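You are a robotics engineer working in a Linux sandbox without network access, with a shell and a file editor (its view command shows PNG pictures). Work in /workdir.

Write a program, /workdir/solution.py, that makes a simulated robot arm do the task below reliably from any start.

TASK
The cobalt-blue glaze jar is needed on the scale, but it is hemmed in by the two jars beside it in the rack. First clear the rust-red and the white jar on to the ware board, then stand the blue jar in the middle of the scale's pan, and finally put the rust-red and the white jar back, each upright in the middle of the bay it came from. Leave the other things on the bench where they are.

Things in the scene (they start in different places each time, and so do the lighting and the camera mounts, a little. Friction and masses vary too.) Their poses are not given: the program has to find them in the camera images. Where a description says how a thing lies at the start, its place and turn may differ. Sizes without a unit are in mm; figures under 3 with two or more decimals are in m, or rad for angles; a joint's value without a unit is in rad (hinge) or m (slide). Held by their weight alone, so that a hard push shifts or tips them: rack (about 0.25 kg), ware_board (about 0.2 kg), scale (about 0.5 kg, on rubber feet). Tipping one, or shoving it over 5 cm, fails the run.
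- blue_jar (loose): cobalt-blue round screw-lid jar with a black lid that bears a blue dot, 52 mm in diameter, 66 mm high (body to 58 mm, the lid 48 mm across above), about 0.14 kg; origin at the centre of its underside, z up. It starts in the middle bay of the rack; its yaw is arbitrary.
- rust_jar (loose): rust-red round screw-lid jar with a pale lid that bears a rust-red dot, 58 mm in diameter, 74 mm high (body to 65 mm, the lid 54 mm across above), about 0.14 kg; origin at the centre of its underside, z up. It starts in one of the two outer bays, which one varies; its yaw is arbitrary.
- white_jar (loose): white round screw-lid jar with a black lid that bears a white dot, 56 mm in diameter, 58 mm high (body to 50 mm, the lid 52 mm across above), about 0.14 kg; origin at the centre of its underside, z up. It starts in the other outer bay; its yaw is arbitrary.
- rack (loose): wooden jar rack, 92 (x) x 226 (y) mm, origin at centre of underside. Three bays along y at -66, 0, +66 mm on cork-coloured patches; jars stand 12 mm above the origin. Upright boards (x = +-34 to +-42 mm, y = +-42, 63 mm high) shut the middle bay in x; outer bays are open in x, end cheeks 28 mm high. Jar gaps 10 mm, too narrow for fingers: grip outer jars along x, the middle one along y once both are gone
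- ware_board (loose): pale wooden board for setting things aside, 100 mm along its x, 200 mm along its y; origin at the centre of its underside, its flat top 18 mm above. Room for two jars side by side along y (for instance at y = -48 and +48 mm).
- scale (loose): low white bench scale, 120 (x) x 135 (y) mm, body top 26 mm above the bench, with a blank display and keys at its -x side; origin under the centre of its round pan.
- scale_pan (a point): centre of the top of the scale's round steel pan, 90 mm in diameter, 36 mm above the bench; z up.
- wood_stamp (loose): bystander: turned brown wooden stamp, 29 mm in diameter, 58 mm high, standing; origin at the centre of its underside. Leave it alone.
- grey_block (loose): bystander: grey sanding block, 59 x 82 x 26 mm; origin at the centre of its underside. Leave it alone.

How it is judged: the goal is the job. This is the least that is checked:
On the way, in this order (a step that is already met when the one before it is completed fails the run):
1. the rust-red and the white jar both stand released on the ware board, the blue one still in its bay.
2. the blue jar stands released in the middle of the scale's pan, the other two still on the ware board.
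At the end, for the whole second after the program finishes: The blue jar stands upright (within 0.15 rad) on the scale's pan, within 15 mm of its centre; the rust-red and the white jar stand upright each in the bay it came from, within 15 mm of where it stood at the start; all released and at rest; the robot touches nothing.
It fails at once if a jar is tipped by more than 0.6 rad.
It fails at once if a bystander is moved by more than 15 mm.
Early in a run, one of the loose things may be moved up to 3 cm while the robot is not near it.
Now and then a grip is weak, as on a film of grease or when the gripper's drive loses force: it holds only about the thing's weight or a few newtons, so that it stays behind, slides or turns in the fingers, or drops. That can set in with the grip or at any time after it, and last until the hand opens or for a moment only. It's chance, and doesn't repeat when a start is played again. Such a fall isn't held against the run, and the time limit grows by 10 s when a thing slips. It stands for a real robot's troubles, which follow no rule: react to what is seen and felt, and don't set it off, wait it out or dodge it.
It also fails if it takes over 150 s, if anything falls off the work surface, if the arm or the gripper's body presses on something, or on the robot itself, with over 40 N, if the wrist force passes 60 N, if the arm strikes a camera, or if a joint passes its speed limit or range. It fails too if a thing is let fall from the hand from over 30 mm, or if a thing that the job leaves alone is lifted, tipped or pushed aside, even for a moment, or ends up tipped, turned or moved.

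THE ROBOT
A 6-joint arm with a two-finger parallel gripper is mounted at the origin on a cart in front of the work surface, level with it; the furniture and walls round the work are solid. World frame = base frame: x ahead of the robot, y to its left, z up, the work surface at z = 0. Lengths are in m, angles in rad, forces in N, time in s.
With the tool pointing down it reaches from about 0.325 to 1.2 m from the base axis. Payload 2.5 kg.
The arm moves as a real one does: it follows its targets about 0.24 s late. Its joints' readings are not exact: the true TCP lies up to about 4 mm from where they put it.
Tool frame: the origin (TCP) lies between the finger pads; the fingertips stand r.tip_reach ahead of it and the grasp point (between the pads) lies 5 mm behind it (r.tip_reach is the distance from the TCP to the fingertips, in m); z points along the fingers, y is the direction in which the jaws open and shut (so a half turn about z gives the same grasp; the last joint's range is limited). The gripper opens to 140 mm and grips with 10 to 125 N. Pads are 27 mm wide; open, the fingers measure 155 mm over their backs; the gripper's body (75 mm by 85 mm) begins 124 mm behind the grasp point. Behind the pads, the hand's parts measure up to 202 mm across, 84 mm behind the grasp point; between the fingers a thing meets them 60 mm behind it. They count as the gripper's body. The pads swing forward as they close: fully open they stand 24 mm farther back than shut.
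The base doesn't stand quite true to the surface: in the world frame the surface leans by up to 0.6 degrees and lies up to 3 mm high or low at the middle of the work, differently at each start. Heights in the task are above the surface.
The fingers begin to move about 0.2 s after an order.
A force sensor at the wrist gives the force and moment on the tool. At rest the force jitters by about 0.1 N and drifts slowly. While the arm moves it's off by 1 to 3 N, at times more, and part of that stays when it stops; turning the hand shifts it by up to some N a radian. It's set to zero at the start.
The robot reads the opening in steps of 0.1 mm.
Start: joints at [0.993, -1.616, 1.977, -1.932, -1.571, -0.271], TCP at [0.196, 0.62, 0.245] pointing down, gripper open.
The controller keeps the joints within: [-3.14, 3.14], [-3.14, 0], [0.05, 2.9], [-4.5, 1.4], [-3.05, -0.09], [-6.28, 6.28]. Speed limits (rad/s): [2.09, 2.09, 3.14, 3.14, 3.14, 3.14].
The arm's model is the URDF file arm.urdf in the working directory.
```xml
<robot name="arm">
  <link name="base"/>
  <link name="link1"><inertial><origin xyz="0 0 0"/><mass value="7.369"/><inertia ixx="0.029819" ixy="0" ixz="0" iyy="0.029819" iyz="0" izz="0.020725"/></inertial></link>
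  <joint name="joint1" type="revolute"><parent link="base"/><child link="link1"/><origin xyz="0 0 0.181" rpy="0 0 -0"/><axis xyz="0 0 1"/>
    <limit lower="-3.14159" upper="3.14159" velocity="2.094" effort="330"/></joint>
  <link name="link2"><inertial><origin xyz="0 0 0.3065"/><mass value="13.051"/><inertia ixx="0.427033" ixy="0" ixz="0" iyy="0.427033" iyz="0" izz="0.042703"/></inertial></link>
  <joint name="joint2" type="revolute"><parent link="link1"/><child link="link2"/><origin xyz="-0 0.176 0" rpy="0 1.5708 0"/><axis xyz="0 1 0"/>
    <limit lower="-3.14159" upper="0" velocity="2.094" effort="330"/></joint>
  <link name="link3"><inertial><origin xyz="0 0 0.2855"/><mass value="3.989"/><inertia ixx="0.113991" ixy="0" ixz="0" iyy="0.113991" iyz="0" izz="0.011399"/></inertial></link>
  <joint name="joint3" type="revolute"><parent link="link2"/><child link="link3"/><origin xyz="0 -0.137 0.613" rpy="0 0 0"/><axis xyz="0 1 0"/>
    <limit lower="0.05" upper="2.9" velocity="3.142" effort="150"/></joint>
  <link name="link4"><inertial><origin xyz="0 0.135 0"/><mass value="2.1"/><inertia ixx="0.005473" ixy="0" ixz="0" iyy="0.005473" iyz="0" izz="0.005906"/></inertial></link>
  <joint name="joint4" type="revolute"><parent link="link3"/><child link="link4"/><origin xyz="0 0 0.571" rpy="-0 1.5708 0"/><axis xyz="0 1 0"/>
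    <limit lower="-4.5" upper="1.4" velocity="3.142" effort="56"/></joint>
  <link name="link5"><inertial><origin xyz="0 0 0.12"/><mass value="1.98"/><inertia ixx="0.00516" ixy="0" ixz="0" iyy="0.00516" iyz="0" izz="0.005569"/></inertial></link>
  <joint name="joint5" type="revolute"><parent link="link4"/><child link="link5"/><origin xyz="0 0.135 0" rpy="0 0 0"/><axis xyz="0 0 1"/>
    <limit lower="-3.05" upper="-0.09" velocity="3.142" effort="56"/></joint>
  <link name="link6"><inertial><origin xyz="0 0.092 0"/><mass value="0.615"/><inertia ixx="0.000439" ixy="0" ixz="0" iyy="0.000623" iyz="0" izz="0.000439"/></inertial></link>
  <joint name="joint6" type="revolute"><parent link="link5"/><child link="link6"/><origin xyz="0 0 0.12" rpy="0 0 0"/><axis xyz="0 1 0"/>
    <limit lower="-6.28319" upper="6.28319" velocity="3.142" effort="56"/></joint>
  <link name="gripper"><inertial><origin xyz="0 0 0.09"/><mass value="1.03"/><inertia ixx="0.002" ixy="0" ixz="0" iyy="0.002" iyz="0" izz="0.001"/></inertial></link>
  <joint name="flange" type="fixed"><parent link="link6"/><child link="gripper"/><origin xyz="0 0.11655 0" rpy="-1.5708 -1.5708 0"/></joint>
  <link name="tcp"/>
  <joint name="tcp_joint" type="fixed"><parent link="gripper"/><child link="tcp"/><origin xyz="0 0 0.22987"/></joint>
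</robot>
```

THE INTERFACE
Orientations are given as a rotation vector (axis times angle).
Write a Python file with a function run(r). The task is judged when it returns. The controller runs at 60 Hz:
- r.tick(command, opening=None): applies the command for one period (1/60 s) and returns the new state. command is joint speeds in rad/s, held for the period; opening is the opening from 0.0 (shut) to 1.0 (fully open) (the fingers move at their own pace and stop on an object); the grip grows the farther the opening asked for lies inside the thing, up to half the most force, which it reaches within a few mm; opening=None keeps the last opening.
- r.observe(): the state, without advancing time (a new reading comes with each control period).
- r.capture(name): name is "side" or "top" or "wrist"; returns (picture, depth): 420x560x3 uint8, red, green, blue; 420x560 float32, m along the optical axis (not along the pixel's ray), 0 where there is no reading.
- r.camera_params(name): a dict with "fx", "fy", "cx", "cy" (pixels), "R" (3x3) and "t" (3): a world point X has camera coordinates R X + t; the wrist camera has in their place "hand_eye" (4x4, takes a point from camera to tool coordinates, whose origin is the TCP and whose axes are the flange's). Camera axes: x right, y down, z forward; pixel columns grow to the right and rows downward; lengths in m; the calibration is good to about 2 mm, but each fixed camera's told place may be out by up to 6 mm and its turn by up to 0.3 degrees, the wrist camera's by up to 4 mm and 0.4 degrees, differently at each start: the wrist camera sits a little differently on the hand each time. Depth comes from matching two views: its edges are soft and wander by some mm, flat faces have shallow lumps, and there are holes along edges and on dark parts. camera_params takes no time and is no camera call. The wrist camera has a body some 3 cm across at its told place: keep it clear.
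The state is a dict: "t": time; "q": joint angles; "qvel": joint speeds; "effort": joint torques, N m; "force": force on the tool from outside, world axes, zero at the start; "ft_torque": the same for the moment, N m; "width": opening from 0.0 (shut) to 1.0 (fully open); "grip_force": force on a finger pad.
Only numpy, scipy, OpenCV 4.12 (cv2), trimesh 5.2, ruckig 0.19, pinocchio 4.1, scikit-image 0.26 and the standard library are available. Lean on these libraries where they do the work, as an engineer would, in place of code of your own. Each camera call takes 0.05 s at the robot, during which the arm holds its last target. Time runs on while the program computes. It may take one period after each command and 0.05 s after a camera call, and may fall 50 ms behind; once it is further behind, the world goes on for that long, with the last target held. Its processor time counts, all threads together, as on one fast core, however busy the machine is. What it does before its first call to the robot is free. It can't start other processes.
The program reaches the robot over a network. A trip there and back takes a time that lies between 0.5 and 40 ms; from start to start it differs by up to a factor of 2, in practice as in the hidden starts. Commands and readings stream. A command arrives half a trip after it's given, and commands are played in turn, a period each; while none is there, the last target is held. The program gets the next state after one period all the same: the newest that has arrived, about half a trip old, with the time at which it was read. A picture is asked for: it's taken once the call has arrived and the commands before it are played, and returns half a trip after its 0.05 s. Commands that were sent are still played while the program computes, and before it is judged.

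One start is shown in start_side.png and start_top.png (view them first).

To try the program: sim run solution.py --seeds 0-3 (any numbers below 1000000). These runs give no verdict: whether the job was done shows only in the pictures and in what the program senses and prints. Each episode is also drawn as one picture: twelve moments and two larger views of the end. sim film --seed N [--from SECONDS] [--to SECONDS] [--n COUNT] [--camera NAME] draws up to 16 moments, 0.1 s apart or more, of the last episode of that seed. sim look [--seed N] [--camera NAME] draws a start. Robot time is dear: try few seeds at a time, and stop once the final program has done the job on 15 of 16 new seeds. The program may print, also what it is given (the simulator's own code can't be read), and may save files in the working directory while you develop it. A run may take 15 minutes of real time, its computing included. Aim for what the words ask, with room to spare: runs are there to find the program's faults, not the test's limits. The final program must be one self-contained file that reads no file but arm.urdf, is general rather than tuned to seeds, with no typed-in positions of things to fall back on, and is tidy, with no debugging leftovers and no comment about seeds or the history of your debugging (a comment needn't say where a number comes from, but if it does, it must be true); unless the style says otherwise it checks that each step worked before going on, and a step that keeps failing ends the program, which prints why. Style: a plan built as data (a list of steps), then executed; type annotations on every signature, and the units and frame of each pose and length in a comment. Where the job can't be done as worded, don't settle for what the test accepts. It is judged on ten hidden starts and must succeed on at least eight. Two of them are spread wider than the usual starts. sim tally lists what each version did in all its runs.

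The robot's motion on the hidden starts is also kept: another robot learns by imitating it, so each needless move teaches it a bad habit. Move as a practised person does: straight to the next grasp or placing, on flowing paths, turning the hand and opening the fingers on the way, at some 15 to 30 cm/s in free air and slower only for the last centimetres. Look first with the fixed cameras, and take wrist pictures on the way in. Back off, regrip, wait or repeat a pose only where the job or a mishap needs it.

View /workdir/start_side.png

View /workdir/start_top.png

```bash
cd /workdir; ls -la; sim --help; sim run --help; sim look --help; sim film --help; nproc; python3 --version
```

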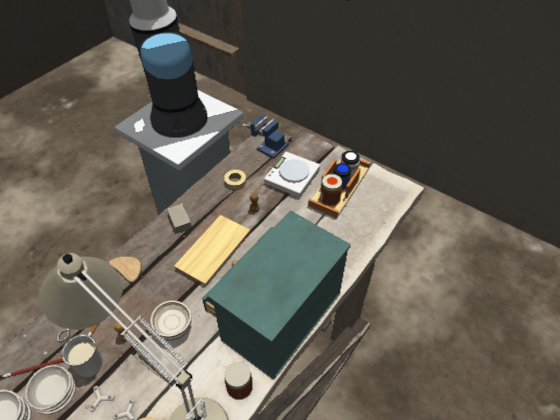

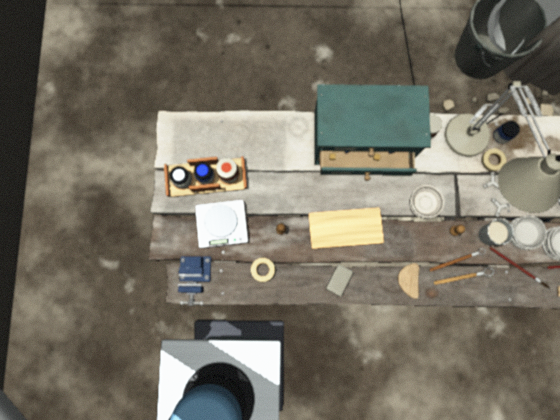

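```text
total 708
drwxr-xr-x  3 agent agent   4096 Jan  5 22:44 .
drwxr-xr-x 23 root  root    4096 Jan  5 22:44 ..
-rw-r--r--  1 agent agent   2862 Jan  1  1970 arm.urdf
drwxr-xr-x  2 agent agent   4096 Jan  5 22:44 pics
-rw-r--r--  1 agent agent 306462 Jan  1  1970 start_side.png
-rw-r--r--  1 agent agent 399803 Jan  1  1970 start_top.png
usage: sim [-h] {run,look,film,tally} ...

positional arguments:
  {run,look,film,tally}

options:
  -h, --help            show this help message and exit
usage: sim run [-h] [--seeds SEEDS] [--film] program

positional arguments:
  program

options:
  -h, --help     show this help message and exit
  --seeds SEEDS
  --film
usage: sim look [-h] [--seed SEED] [--camera CAMERA]

options:
  -h, --help       show this help message and exit
  --seed SEED
  --camera CAMERA
usage: sim film [-h] [--seed SEED] [--from START] [--to STOP] [--n N]
                [--camera CAMERA]

options:
  -h, --help       show this help message and exit
  --seed SEED
  --from START
  --to STOP
  --n N
  --camera CAMERA
4
Python 3.13.15
```

```bash
cd /workdir; ls pics; for s in 1 2 3; do sim look --seed $s; done; sim look --seed 1 --camera wrist; sim tally
mkdir -p data; cat > grab.py <<'E'
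import numpy as np, pickle, time, os
def run(r):
    d={}
    for n in ("top","side","wrist"):
        d[n]=(r.camera_params(n),[r.capture(n) for _ in range(2)])
    d['s']=r.observe(); d['tip']=r.tip_reach
    k=int(abs(d['top'][0]['t'][0])*1e7)%100000
    print(k,d['s'],r.tip_reach,[d[n][0] for n in ("top","side","wrist")])
    pickle.dump(d,open(f"data/g{k}.pkl","wb"))
E
time sim run grab.py --seeds 0-1
```

```text
picture: /workdir/pics/look_1.png
picture: /workdir/pics/look_2.png
picture: /workdir/pics/look_3.png
picture: /workdir/pics/look_4.png
no runs yet
seed 0: ran (1.69 s)
  peaks (forces smoothed over 0.04 s; joint_speed as a share of its limit): {'wrist_N': 0.04, 'joint_speed': 0.0}
  printed:
    45281 {'t': 0.3833, 'q': array([ 0.9929995 , -1.61631054,  1.97740121, -1.93190902, -1.57079526,
           -0.27100124]), 'qvel': array([-0.00092718, -0.0007449 , -0.00059638,  0.00075922,  0.0001476 ,
           -0.00019241]), 'effort': array([ 1.17951079e-02, -4.06902815e+01, -4.45574636e+01, -4.24044479e+00,
           -1.06071575e-02, -5.99578145e-03]), 'force': array([ 0.06752428, -0.11014776, -0.11057603]), 'ft_torque': array([ 0.00198821, -0.00270745,  0.00595953]), 'grip_force': 0.0, 'width': 1.0003499999999999} 0.014 [{'fx': 489.55098457978005, 'fy': 489.55098457978005, 'cx': 278.61333927829776, 'cy': 201.84005335948666, 'R': array([[ 0.00258479, -0.9999916 , -0.00318227],
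           [-0.98273465, -0.00195143, -0.18501029],
           [ 0.18500253,  0.00360554, -0.98273143]]), 't': array([-0.1445281 ,  0.51965927,  1.27573969])}, {'fx': 488.63487518458743, 'fy': 488.63487518458743, 'cx': 271.0794223260815, 'cy': 210.23702817919954, 'R': array([[ 0.77864503,  0.62737641, -0.01052378],
           [ 0.46079711, -0.58312418, -0.66905322],
           [-0.42588488,  0.51610564, -0.74313999]]), 't': array([-0.27841626, -0.28721059,  1.6482559 ])}, {'fx': 313.2264741166843, 'fy': 313.2264741166843, 'cx': 275.9920421071447, 'cy': 209.84426543665208, 'hand_eye': array([[-4.56939750e-04, -9.68656811e-01, -2.48402443e-01,
             8.41281697e-02],
           [ 9.99999892e-01, -4.62517237e-04, -3.59063664e-05,
             6.66255599e-03],
           [-8.01094652e-05, -2.48402433e-01,  9.68656918e-01,
            -2.09808425e-01],
           [ 0.00000000e+00,  0.00000000e+00,  0.00000000e+00,
             1.00000000e+00]])}]
seed 1: ran (1.7 s)
  peaks (forces smoothed over 0.04 s; joint_speed as a share of its limit): {'wrist_N': 0.04, 'joint_speed': 0.0}
  printed:
    9416 {'t': 0.3917, 'q': array([ 0.99300306, -1.61631611,  1.97740206, -1.93189216, -1.57080065,
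           -0.27099551]), 'qvel': array([ 1.50451126e-03, -6.56338004e-05,  4.01116314e-04,  7.11389666e-04,
           -4.56542952e-04,  5.12343406e-04]), 'effort': array([-4.54454655e-01, -3.99174432e+01, -4.47295797e+01, -4.26984785e+00,
           -1.10138759e-02,  1.10399883e-02]), 'force': array([-0.03815599, -0.07001369, -0.08307691]), 'ft_torque': array([ 1.98812170e-05,  3.33492554e-03, -2.36501643e-03]), 'grip_force': 0.0, 'width': 1.0003499999999999} 0.014 [{'fx': 489.55098457978005, 'fy': 489.55098457978005, 'cx': 278.61333927829776, 'cy': 201.84005335948666, 'R': array([[-0.0190388 , -0.99980926,  0.00435506],
           [-0.98806923,  0.01814907, -0.1529373 ],
           [ 0.15282909, -0.00721484, -0.9882263 ]]), 't': array([-0.15094169,  0.49055886,  1.28329039])}, {'fx': 488.63487518458743, 'fy': 488.63487518458743, 'cx': 271.0794223260815, 'cy': 210.23702817919954, 'R': array([[ 0.76028972,  0.64940799, -0.01512604],
           [ 0.48369   , -0.58151261, -0.65413077],
           [-0.43359373,  0.49001259, -0.75623021]]), 't': array([-0.26270264, -0.31827294,  1.66871587])}, {'fx': 313.2264741166843, 'fy': 313.2264741166843, 'cx': 275.9920421071447, 'cy': 209.84426543665208, 'hand_eye': array([[-4.56939750e-04, -9.68656811e-01, -2.48402443e-01,
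             8.41281918e-02],
           [ 9.99999892e-01, -4.62517237e-04, -3.59063664e-05,
             6.66232341e-03],
           [-8.01094652e-05, -2.48402433e-01,  9.68656918e-01,
            -2.09806549e-01],
           [ 0.00000000e+00,  0.00000000e+00,  0.00000000e+00,
             1.00000000e+00]])}]
2 run

real	0m4.796s
user	0m0.022s
sys	0m0.004s
```

View /workdir/pics/look_1.png

View /workdir/pics/look_2.png

View /workdir/pics/look_3.png

View /workdir/pics/look_4.png

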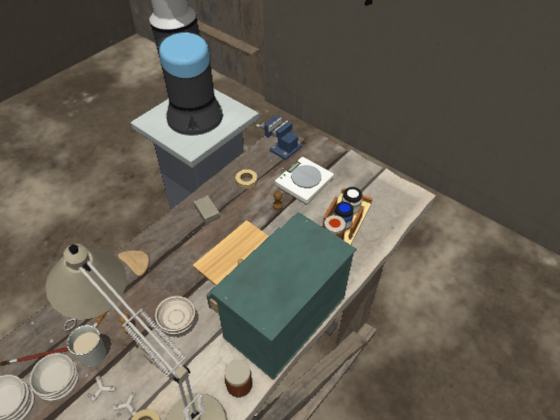

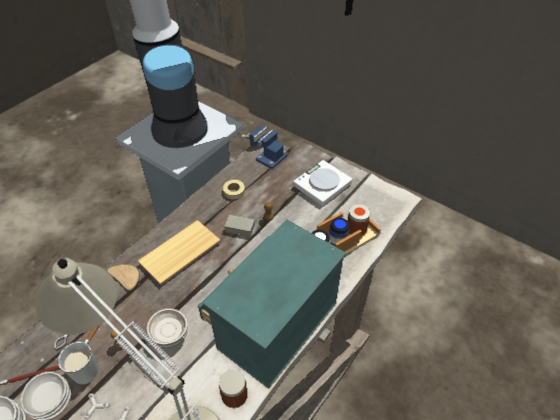

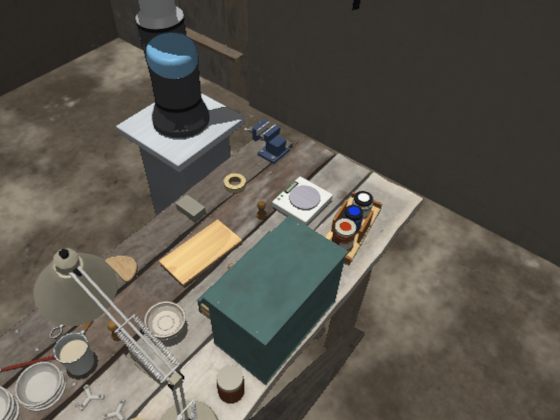

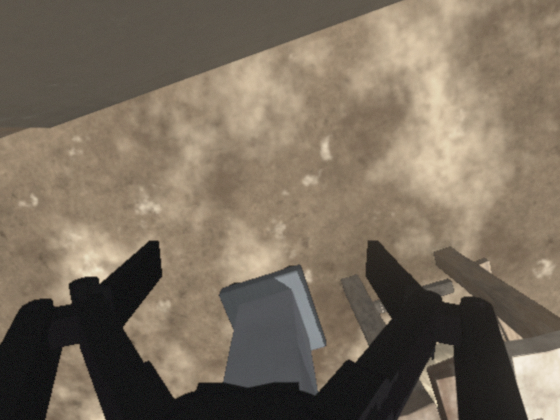

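```bash
cd /workdir; mv data/g45281.pkl data/s0.pkl; mv data/g9416.pkl data/s1.pkl
for s in $(seq 2 19); do sim run grab.py --seeds $s >/dev/null; mv data/g*.pkl data/s$s.pkl; done
cat > v1.py <<'E'
import pickle,numpy as np,cv2
def cloud(p,d):
    v,u=np.mgrid[:420,:560]
    X=np.stack([(u-p['cx'])/p['fx']*d,(v-p['cy'])/p['fy']*d,d],-1)
    return (X-p['t'])@p['R']
if __name__=="__main__":
  T=[]
  for s in range(20):
    d=pickle.load(open(f'data/s{s}.pkl','rb'));p,c=d['top']
    T.append(cv2.resize(c[0][0][80:320,130:450],None,fx=1.25,fy=1.25,interpolation=cv2.INTER_CUBIC))
    if s<3: print(-p['R'].T@p['t'], -d['side'][0]['R'].T@d['side'][0]['t'])
  cv2.imwrite('pics/a.png',np.vstack([np.hstack(T[i*4:i*4+4]) for i in range(5)])[...,::-1])
  d=pickle.load(open(f'data/s0.pkl','rb'));p,c=d['top']
  o=[c[0][0][...,::-1]]
  for k in range(2):
    P=cloud(p,c[k][1]);h=cv2.applyColorMap(np.clip((P[...,2]+.02)/.13*255,0,255).astype('u1'),cv2.COLORMAP_TURBO);h[c[k][1]==0]=0;o.append(h)
  h=cv2.applyColorMap(np.clip((P[...,2])/.5*255,0,255).astype('u1'),cv2.COLORMAP_TURBO);o.append(h)
  o=[cv2.resize(x[80:320,130:450],None,fx=3,fy=3,interpolation=0) for x in o]
  cv2.imwrite('pics/b.png',np.vstack([np.hstack(o[:2]),np.hstack(o[2:])]))
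  for uv in [(322,92),(322,143),(424,143),(325,168),(410,168),(195,268),(367,177),(520,180),(290,200),(160,120),(170,300)]: print(uv,P[uv[1],uv[0]])
E
python3 v1.py
```

View /workdir/pics/a.png

View /workdir/pics/b.png

```text
[ 0.27504568 -0.14811254  1.34939187] [ 1.05110052 -0.84348181  1.02979571]
[ 0.28570826 -0.15055735  1.34386342] [ 1.0772203  -0.83217032  1.04976759]
[ 0.25844899 -0.16832577  1.3699159 ] [ 1.07174074 -0.84506499  1.04495458]
(322, 92) [ 0.78058392 -0.25350139  0.17627305]
(322, 143) [ 0.65511127 -0.25433928  0.14563322]
(424, 143) [ 0.64034275 -0.5004874   0.19366206]
(325, 168) [ 0.59954033 -0.26476135  0.10584689]
(410, 168) [ 0.60485605 -0.49224241  0.08699372]
(195, 268) [0.33974918 0.0696108  0.09009723]
(367, 177) [ 0.59787191 -0.39069874  0.01338892]
(520, 180) [ 0.50898557 -0.64561872  0.35713968]
(290, 200) [ 0.53201085 -0.17485824  0.01238786]
(160, 120) [ 0.27504568 -0.14811254  1.34939187]
(170, 300) [ 0.27504568 -0.14811254  1.34939187]
```

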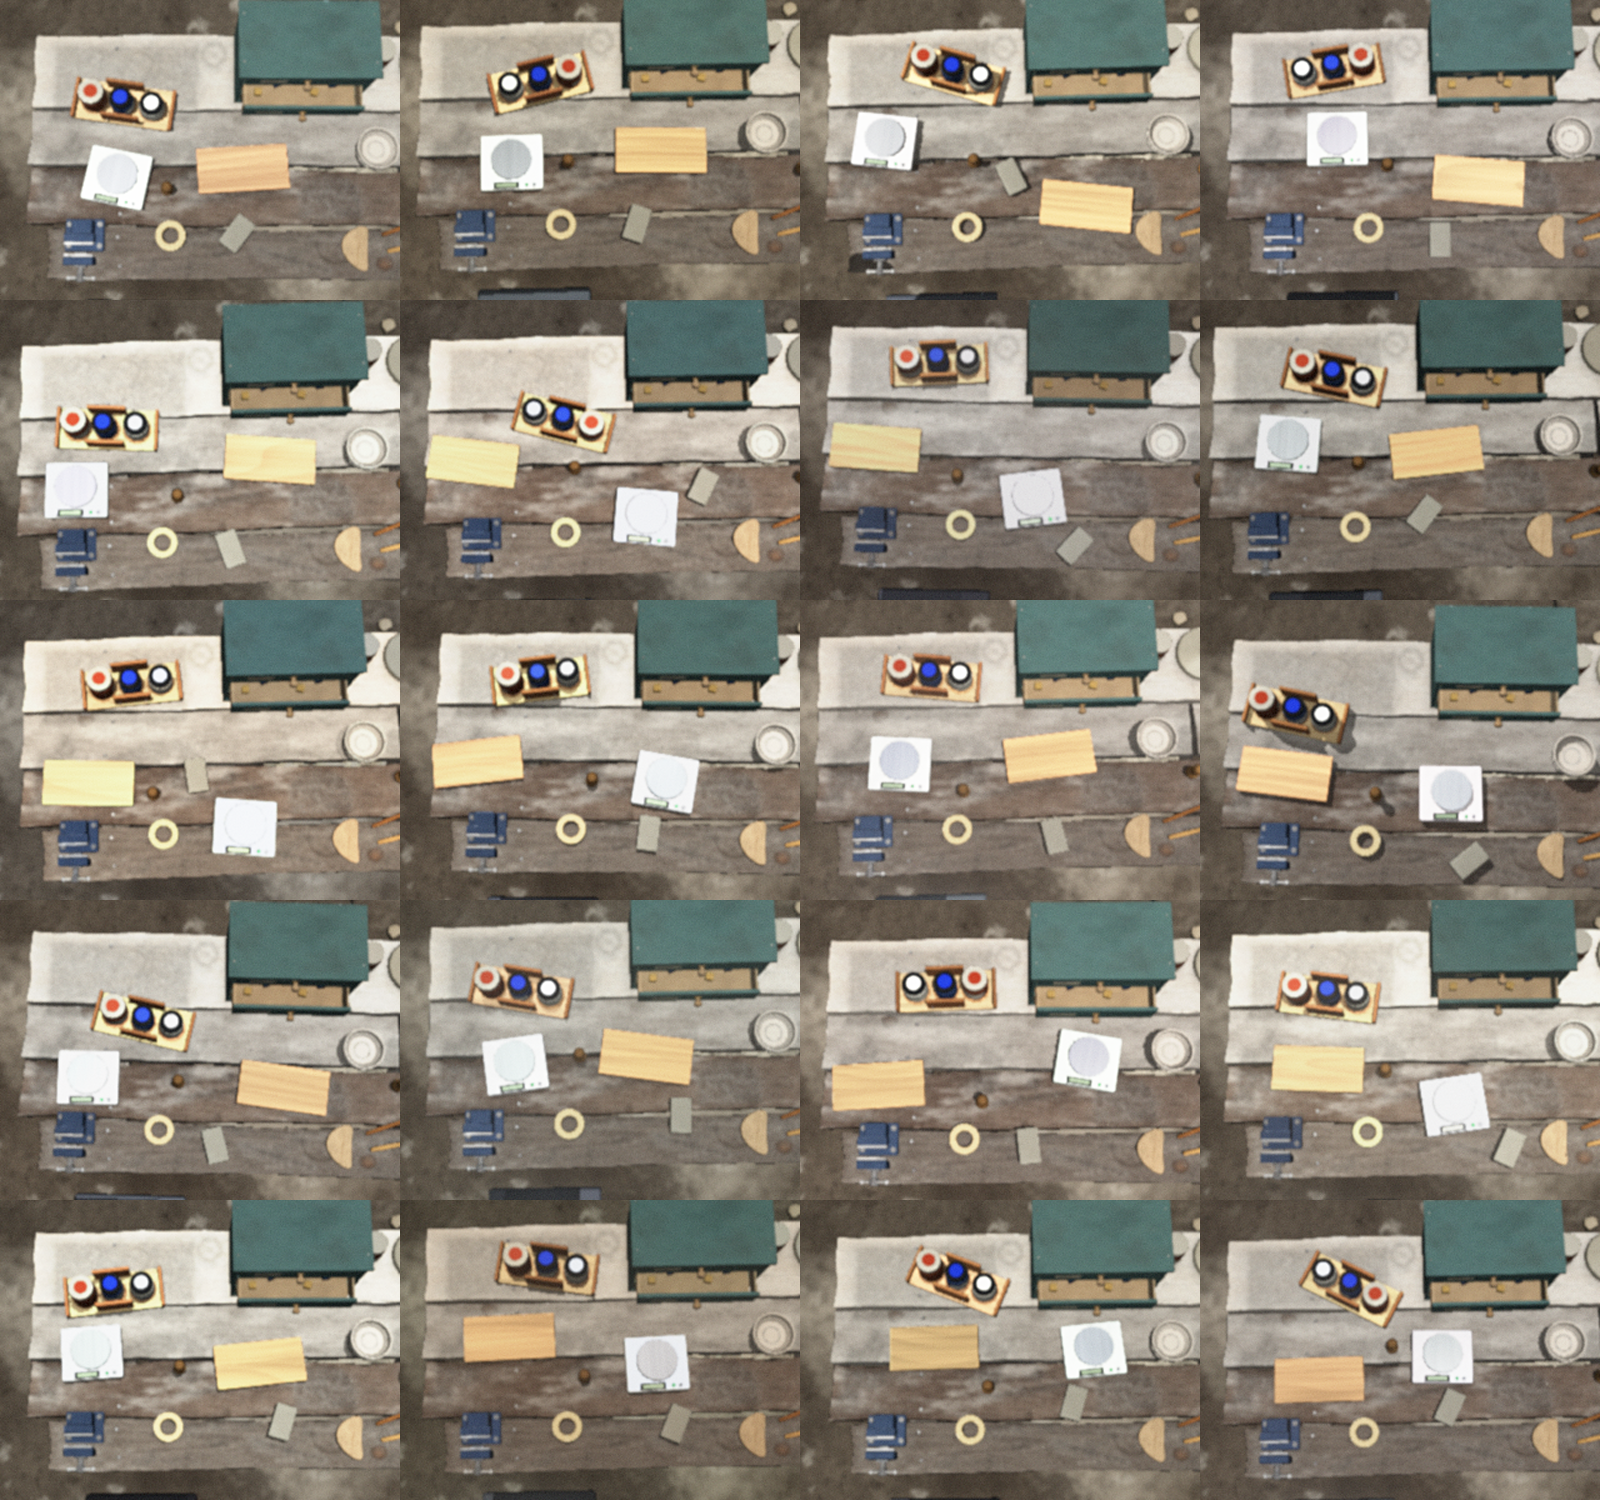

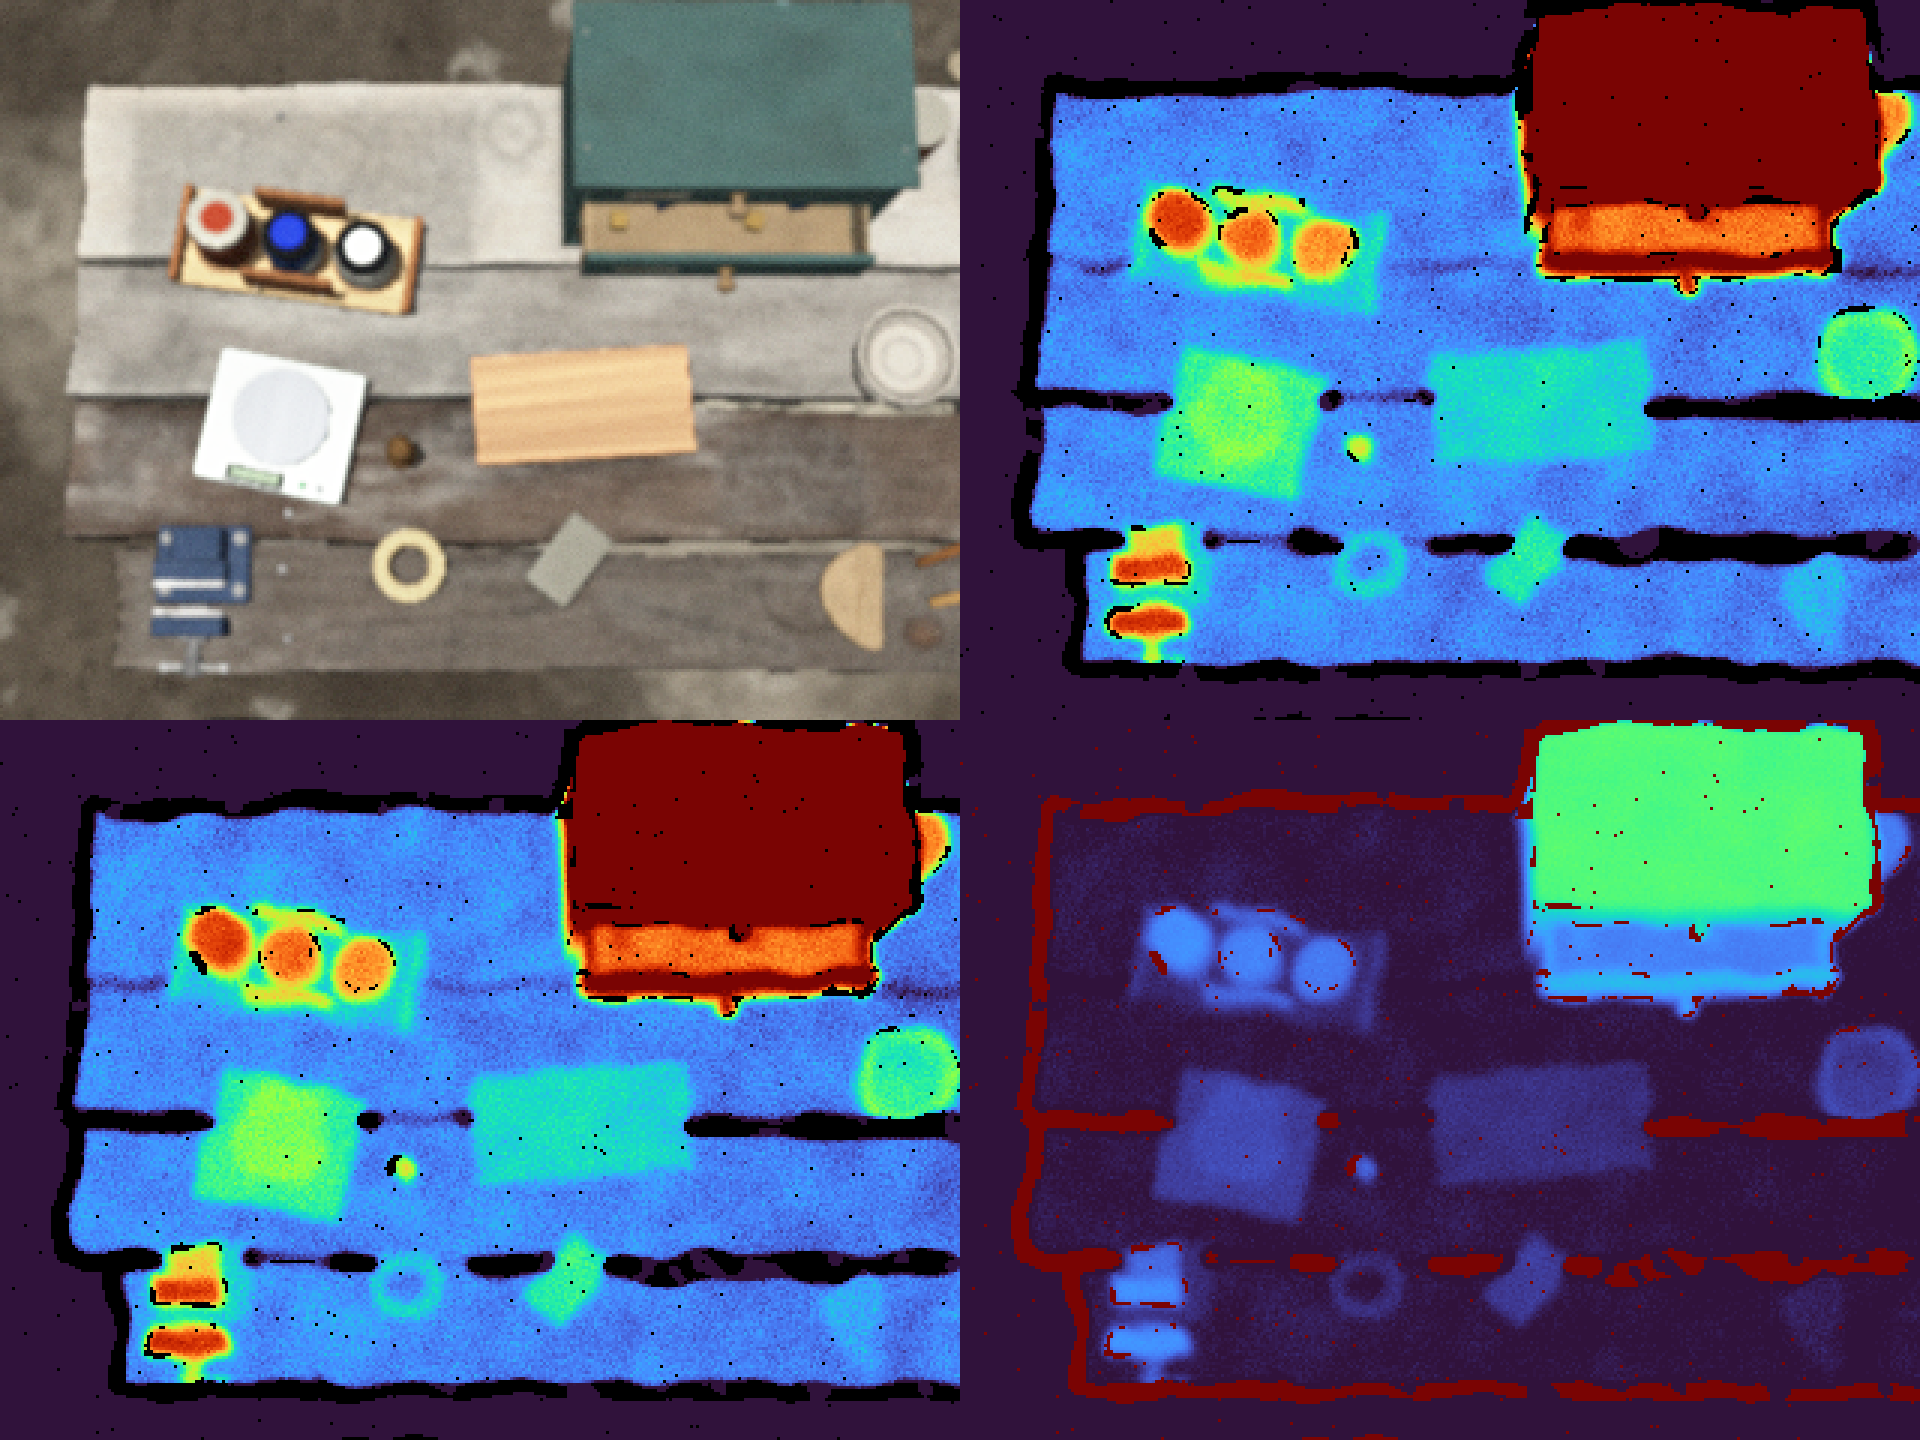

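```bash
cd /workdir; cat > v2.py <<'E'
import pickle,numpy as np,cv2,pinocchio as pin
from v1 import cloud
np.set_printoptions(precision=4,suppress=True,linewidth=170)
m=pin.buildModelFromUrdf('arm.urdf');dd=m.createData()
pin.framesForwardKinematics(m,dd,np.array([0.993,-1.616,1.977,-1.932,-1.571,-0.271]));print(dd.oMf[m.getFrameId('tcp')])
for s in range(20):
    d=pickle.load(open(f'data/s{s}.pkl','rb'));p,c=d['top'];im,de=c[0]
    P=cloud(p,de);ok=(de>0)&(abs(P[...,2])<.025)&(P[...,0]>.3)&(P[...,1]>-.6)
    Q=P[ok];A=np.c_[Q[:,0]-.55,Q[:,1]+.15,np.ones(len(Q))];k=abs(Q[:,2]-np.median(Q[:,2]))<.008
    for i in range(4):
        w=np.linalg.lstsq(A[k],Q[k,2],rcond=None)[0];k=abs(A@w-Q[:,2])<.004
    h=P[...,2]-(P[...,0]-.55)*w[0]-(P[...,1]+.15)*w[1]-w[2]
    hsv=cv2.cvtColor(im,cv2.COLOR_RGB2HSV)
    print(s,'plane',w,end=' ')
    mk=cv2.morphologyEx(((h>.011)&(h<.045)&(de>0)).astype('u1'),cv2.MORPH_CLOSE,np.ones((2,2)));mk=cv2.morphologyEx(mk,cv2.MORPH_OPEN,np.ones((9,9)))
    n,l,st,_=cv2.connectedComponentsWithStats(mk)
    for i in range(1,n):
        if st[i,4]>1600:
            r=cv2.minAreaRect(P[l==i][:,:2].astype('f4'));print(np.r_[r[0],r[1]].round(3),np.percentile(hsv[l==i],[20,80],axis=0).T.astype(int).tolist(),round(float(np.median(h[l==i])),4),end=' | ')
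    im,de=d['wrist'][1][0]
    dark=(im.max(-1)<38)&(cv2.dilate(((de>0)&(de<.25)).astype('u1'),np.ones((15,15)))>0)
    o=[]
    for sl,f in((np.s_[:,:275],np.max),(np.s_[:,275:],np.min)):
        v,u=np.nonzero(dark[sl]);u=u+(sl[1].start or 0);t=v.min();o+=[int(t),int(f(u[v<t+10]))]
    print(o)
d=pickle.load(open(f'data/s0.pkl','rb'));im,de=d['wrist'][1][0]
h=cv2.applyColorMap(np.clip((de-.08)/.17*255,0,255).astype('u1'),cv2.COLORMAP_TURBO);h[de==0]=0
cv2.imwrite('pics/a.png',cv2.resize(np.hstack([im[...,::-1],h]),None,fx=1.6,fy=1.6))
p,c=d['top'];P=cloud(p,c[0][1]);print(P[135:182:2,372])
E
python3 v2.py
```

View /workdir/pics/a.png

```text
  R =
   0.302003    0.953307 0.000281342
   0.953307   -0.302003 5.21053e-05
0.000134638 0.000252469          -1
  p = 0.196522  0.61985 0.245293

0 plane [-0.0024  0.0043  0.0022] [ 0.41  -0.262  0.205  0.289] [[16, 18], [87, 98], [230, 242]] 0.0175 | [ 0.427 -0.058  0.317  0.155] [[30, 105], [1, 6], [238, 254]] 0.029 | [242, 164, 242, 373]
1 plane [-0.0107  0.0021 -0.    ] [ 0.458 -0.258  0.18   0.363] [[19, 21], [98, 107], [233, 242]] 0.0166 | [ 0.401 -0.023  0.303  0.161] [[40, 90], [2, 9], [196, 253]] 0.0286 | [242, 158, 259, 368]
2 plane [0.001  0.0079 0.0054] [ 0.456 -0.042  0.441  0.16 ] [[0, 105], [1, 5], [224, 253]] 0.0286 | [ 0.368 -0.317  0.156  0.336] [[20, 22], [83, 95], [241, 249]] 0.0184 | [242, 165, 242, 372]
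3 plane [ 0.0045 -0.0003  0.0073] [ 0.425 -0.064  0.353  0.144] [[30, 130], [1, 9], [228, 252]] 0.0301 | [ 0.409 -0.294  0.169  0.354] [[21, 22], [70, 81], [244, 249]] 0.0173 | [240, 161, 239, 372]
4 plane [-0.0055 -0.002   0.0018] [ 0.462 -0.273  0.181  0.392] [[23, 26], [62, 77], [243, 244]] 0.0172 | [ 0.417 -0.016  0.347  0.149] [[90, 120], [2, 7], [239, 247]] 0.029 | [237, 163, 236, 371]
5 plane [-0.0033  0.0073 -0.0011] [ 0.437 -0.012  0.455  0.154] [[25, 27], [64, 73], [239, 241]] 0.0185 | [ 0.333 -0.277  0.155  0.23 ] [[105, 113], [3, 5], [236, 246]] 0.029 | [233, 164, 234, 373]
6 plane [-0.004  -0.0009  0.0028] [ 0.454 -0.018  0.453  0.173] [[20, 24], [72, 84], [224, 227]] 0.0179 | [ 0.367 -0.257  0.184  0.178] [[60, 150], [1, 5], [214, 228]] 0.0283 | [240, 163, 240, 374]
7 plane [ 0.0068  0.0081 -0.002 ] [ 0.419 -0.008  0.384  0.161] [[54, 120], [1, 10], [204, 234]] 0.0304 | [ 0.454 -0.235  0.177  0.361] [[18, 20], [96, 103], [229, 232]] 0.0182 | [240, 160, 239, 370]
8 plane [-0.0036 -0.0007  0.0045] [ 0.417 -0.02   0.374  0.167] [[26, 29], [56, 68], [243, 245]] 0.019 | [ 0.339 -0.25   0.14   0.23 ] [[100, 108], [4, 6], [244, 250]] 0.0292 | [241, 160, 241, 370]
9 plane [-0.0066 -0.0039  0.006 ] [ 0.438 -0.008  0.426  0.177] [[21, 24], [75, 87], [244, 245]] 0.0165 | [ 0.37  -0.286  0.162  0.309] [[12, 102], [1, 6], [235, 246]] 0.0289 | [267, 160, 250, 375]
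10 plane [-0.0075  0.0065  0.0006] [ 0.452 -0.258  0.172  0.367] [[19, 21], [86, 95], [240, 247]] 0.0168 | [ 0.437 -0.06   0.347  0.17 ] [[30, 113], [1, 15], [224, 251]] 0.0312 | [241, 159, 240, 366]
11 plane [ 0.0004 -0.0024 -0.0059] [ 0.424 -0.015  0.415  0.163] [[18, 20], [86, 94], [240, 247]] 0.0168 | [ 0.363 -0.275  0.158  0.303] [[0, 160], [2, 10], [221, 250]] 0.0291 | [243, 166, 242, 373]
12 plane [ 0.0059 -0.0022  0.0013] [ 0.403 -0.035  0.357  0.163] [[0, 90], [0, 4], [239, 247]] 0.0285 | [ 0.403 -0.298  0.168  0.391] [[18, 19], [89, 96], [231, 238]] 0.0178 | [239, 160, 238, 372]
13 plane [-0.0031  0.0011 -0.0026] [ 0.407 -0.274  0.198  0.269] [[19, 20], [91, 98], [234, 240]] 0.0184 | [ 0.396 -0.029  0.324  0.162] [[45, 90], [1, 7], [235, 247]] 0.0299 | [250, 164, 240, 377]
14 plane [ 0.003  -0.0048  0.0033] [ 0.395 -0.317  0.158  0.416] [[45, 120], [2, 10], [225, 253]] 0.0292 | [ 0.412 -0.006  0.409  0.174] [[18, 20], [91, 98], [233, 241]] 0.0175 | [242, 163, 250, 376]
15 plane [-0.0003  0.0084  0.0003] [ 0.429 -0.072  0.374  0.175] [[21, 24], [71, 81], [240, 242]] 0.017 | [ 0.35  -0.283  0.155  0.239] [[0, 120], [0, 1], [236, 243]] 0.0298 | [256, 155, 240, 368]
16 plane [-0.0018 -0.0079  0.0066] [0.394 0.005 0.391 0.167] [[80, 105], [2, 7], [233, 248]] 0.0281 | [ 0.431 -0.257  0.175  0.379] [[21, 24], [80, 94], [239, 245]] 0.0179 | [243, 160, 252, 372]
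17 plane [0.0001 0.0071 0.0012] [ 0.424 -0.012  0.372  0.201] [[16, 18], [106, 113], [219, 232]] 0.0169 | [ 0.391 -0.281  0.165  0.309] [[15, 114], [4, 7], [206, 241]] 0.0291 | [237, 160, 237, 372]
18 plane [0.0066 0.004  0.0027] [ 0.437 -0.285  0.166  0.438] [[49, 103], [2, 15], [214, 251]] 0.0287 | [ 0.399 -0.046  0.358  0.197] [[18, 19], [100, 104], [208, 221]] 0.0167 | [242, 162, 243, 373]
19 plane [ 0.0043  0.0053 -0.0057] [ 0.406 -0.267  0.148  0.341] [[84, 150], [2, 6], [220, 245]] 0.0287 | [ 0.421 -0.068  0.357  0.182] [[16, 17], [99, 105], [214, 231]] 0.0165 | [250, 141, 240, 368]
[[ 0.6541 -0.3697  0.2133]
 [ 0.6502 -0.3703  0.2097]
 [ 0.6456 -0.3703  0.2085]
 [ 0.6429 -0.3716  0.2011]
 [ 0.6403 -0.373   0.1933]
 [ 0.6423 -0.3773  0.1702]
 [ 0.6444 -0.3817  0.1464]
 [ 0.6462 -0.3861  0.1232]
 [ 0.6474 -0.3902  0.1009]
 [ 0.6462 -0.3929  0.0863]
 [ 0.6442 -0.395   0.0743]
 [ 0.6374 -0.394   0.0784]
 [ 0.6326 -0.3944  0.0757]
 [ 0.6255 -0.3931  0.0813]
 [ 0.6145 -0.3891  0.1012]
 [ 0.6051 -0.386   0.1161]
 [ 0.601  -0.3867  0.1114]
 [ 0.5968 -0.3874  0.1069]
 [ 0.5936 -0.3889  0.0984]
 [ 0.5871 -0.3879  0.1025]
 [ 0.5832 -0.3889  0.0966]
 [ 0.5835 -0.3932  0.073 ]
 [ 0.5894 -0.4023  0.0251]
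 [ 0.5882 -0.4058  0.0057]]
```

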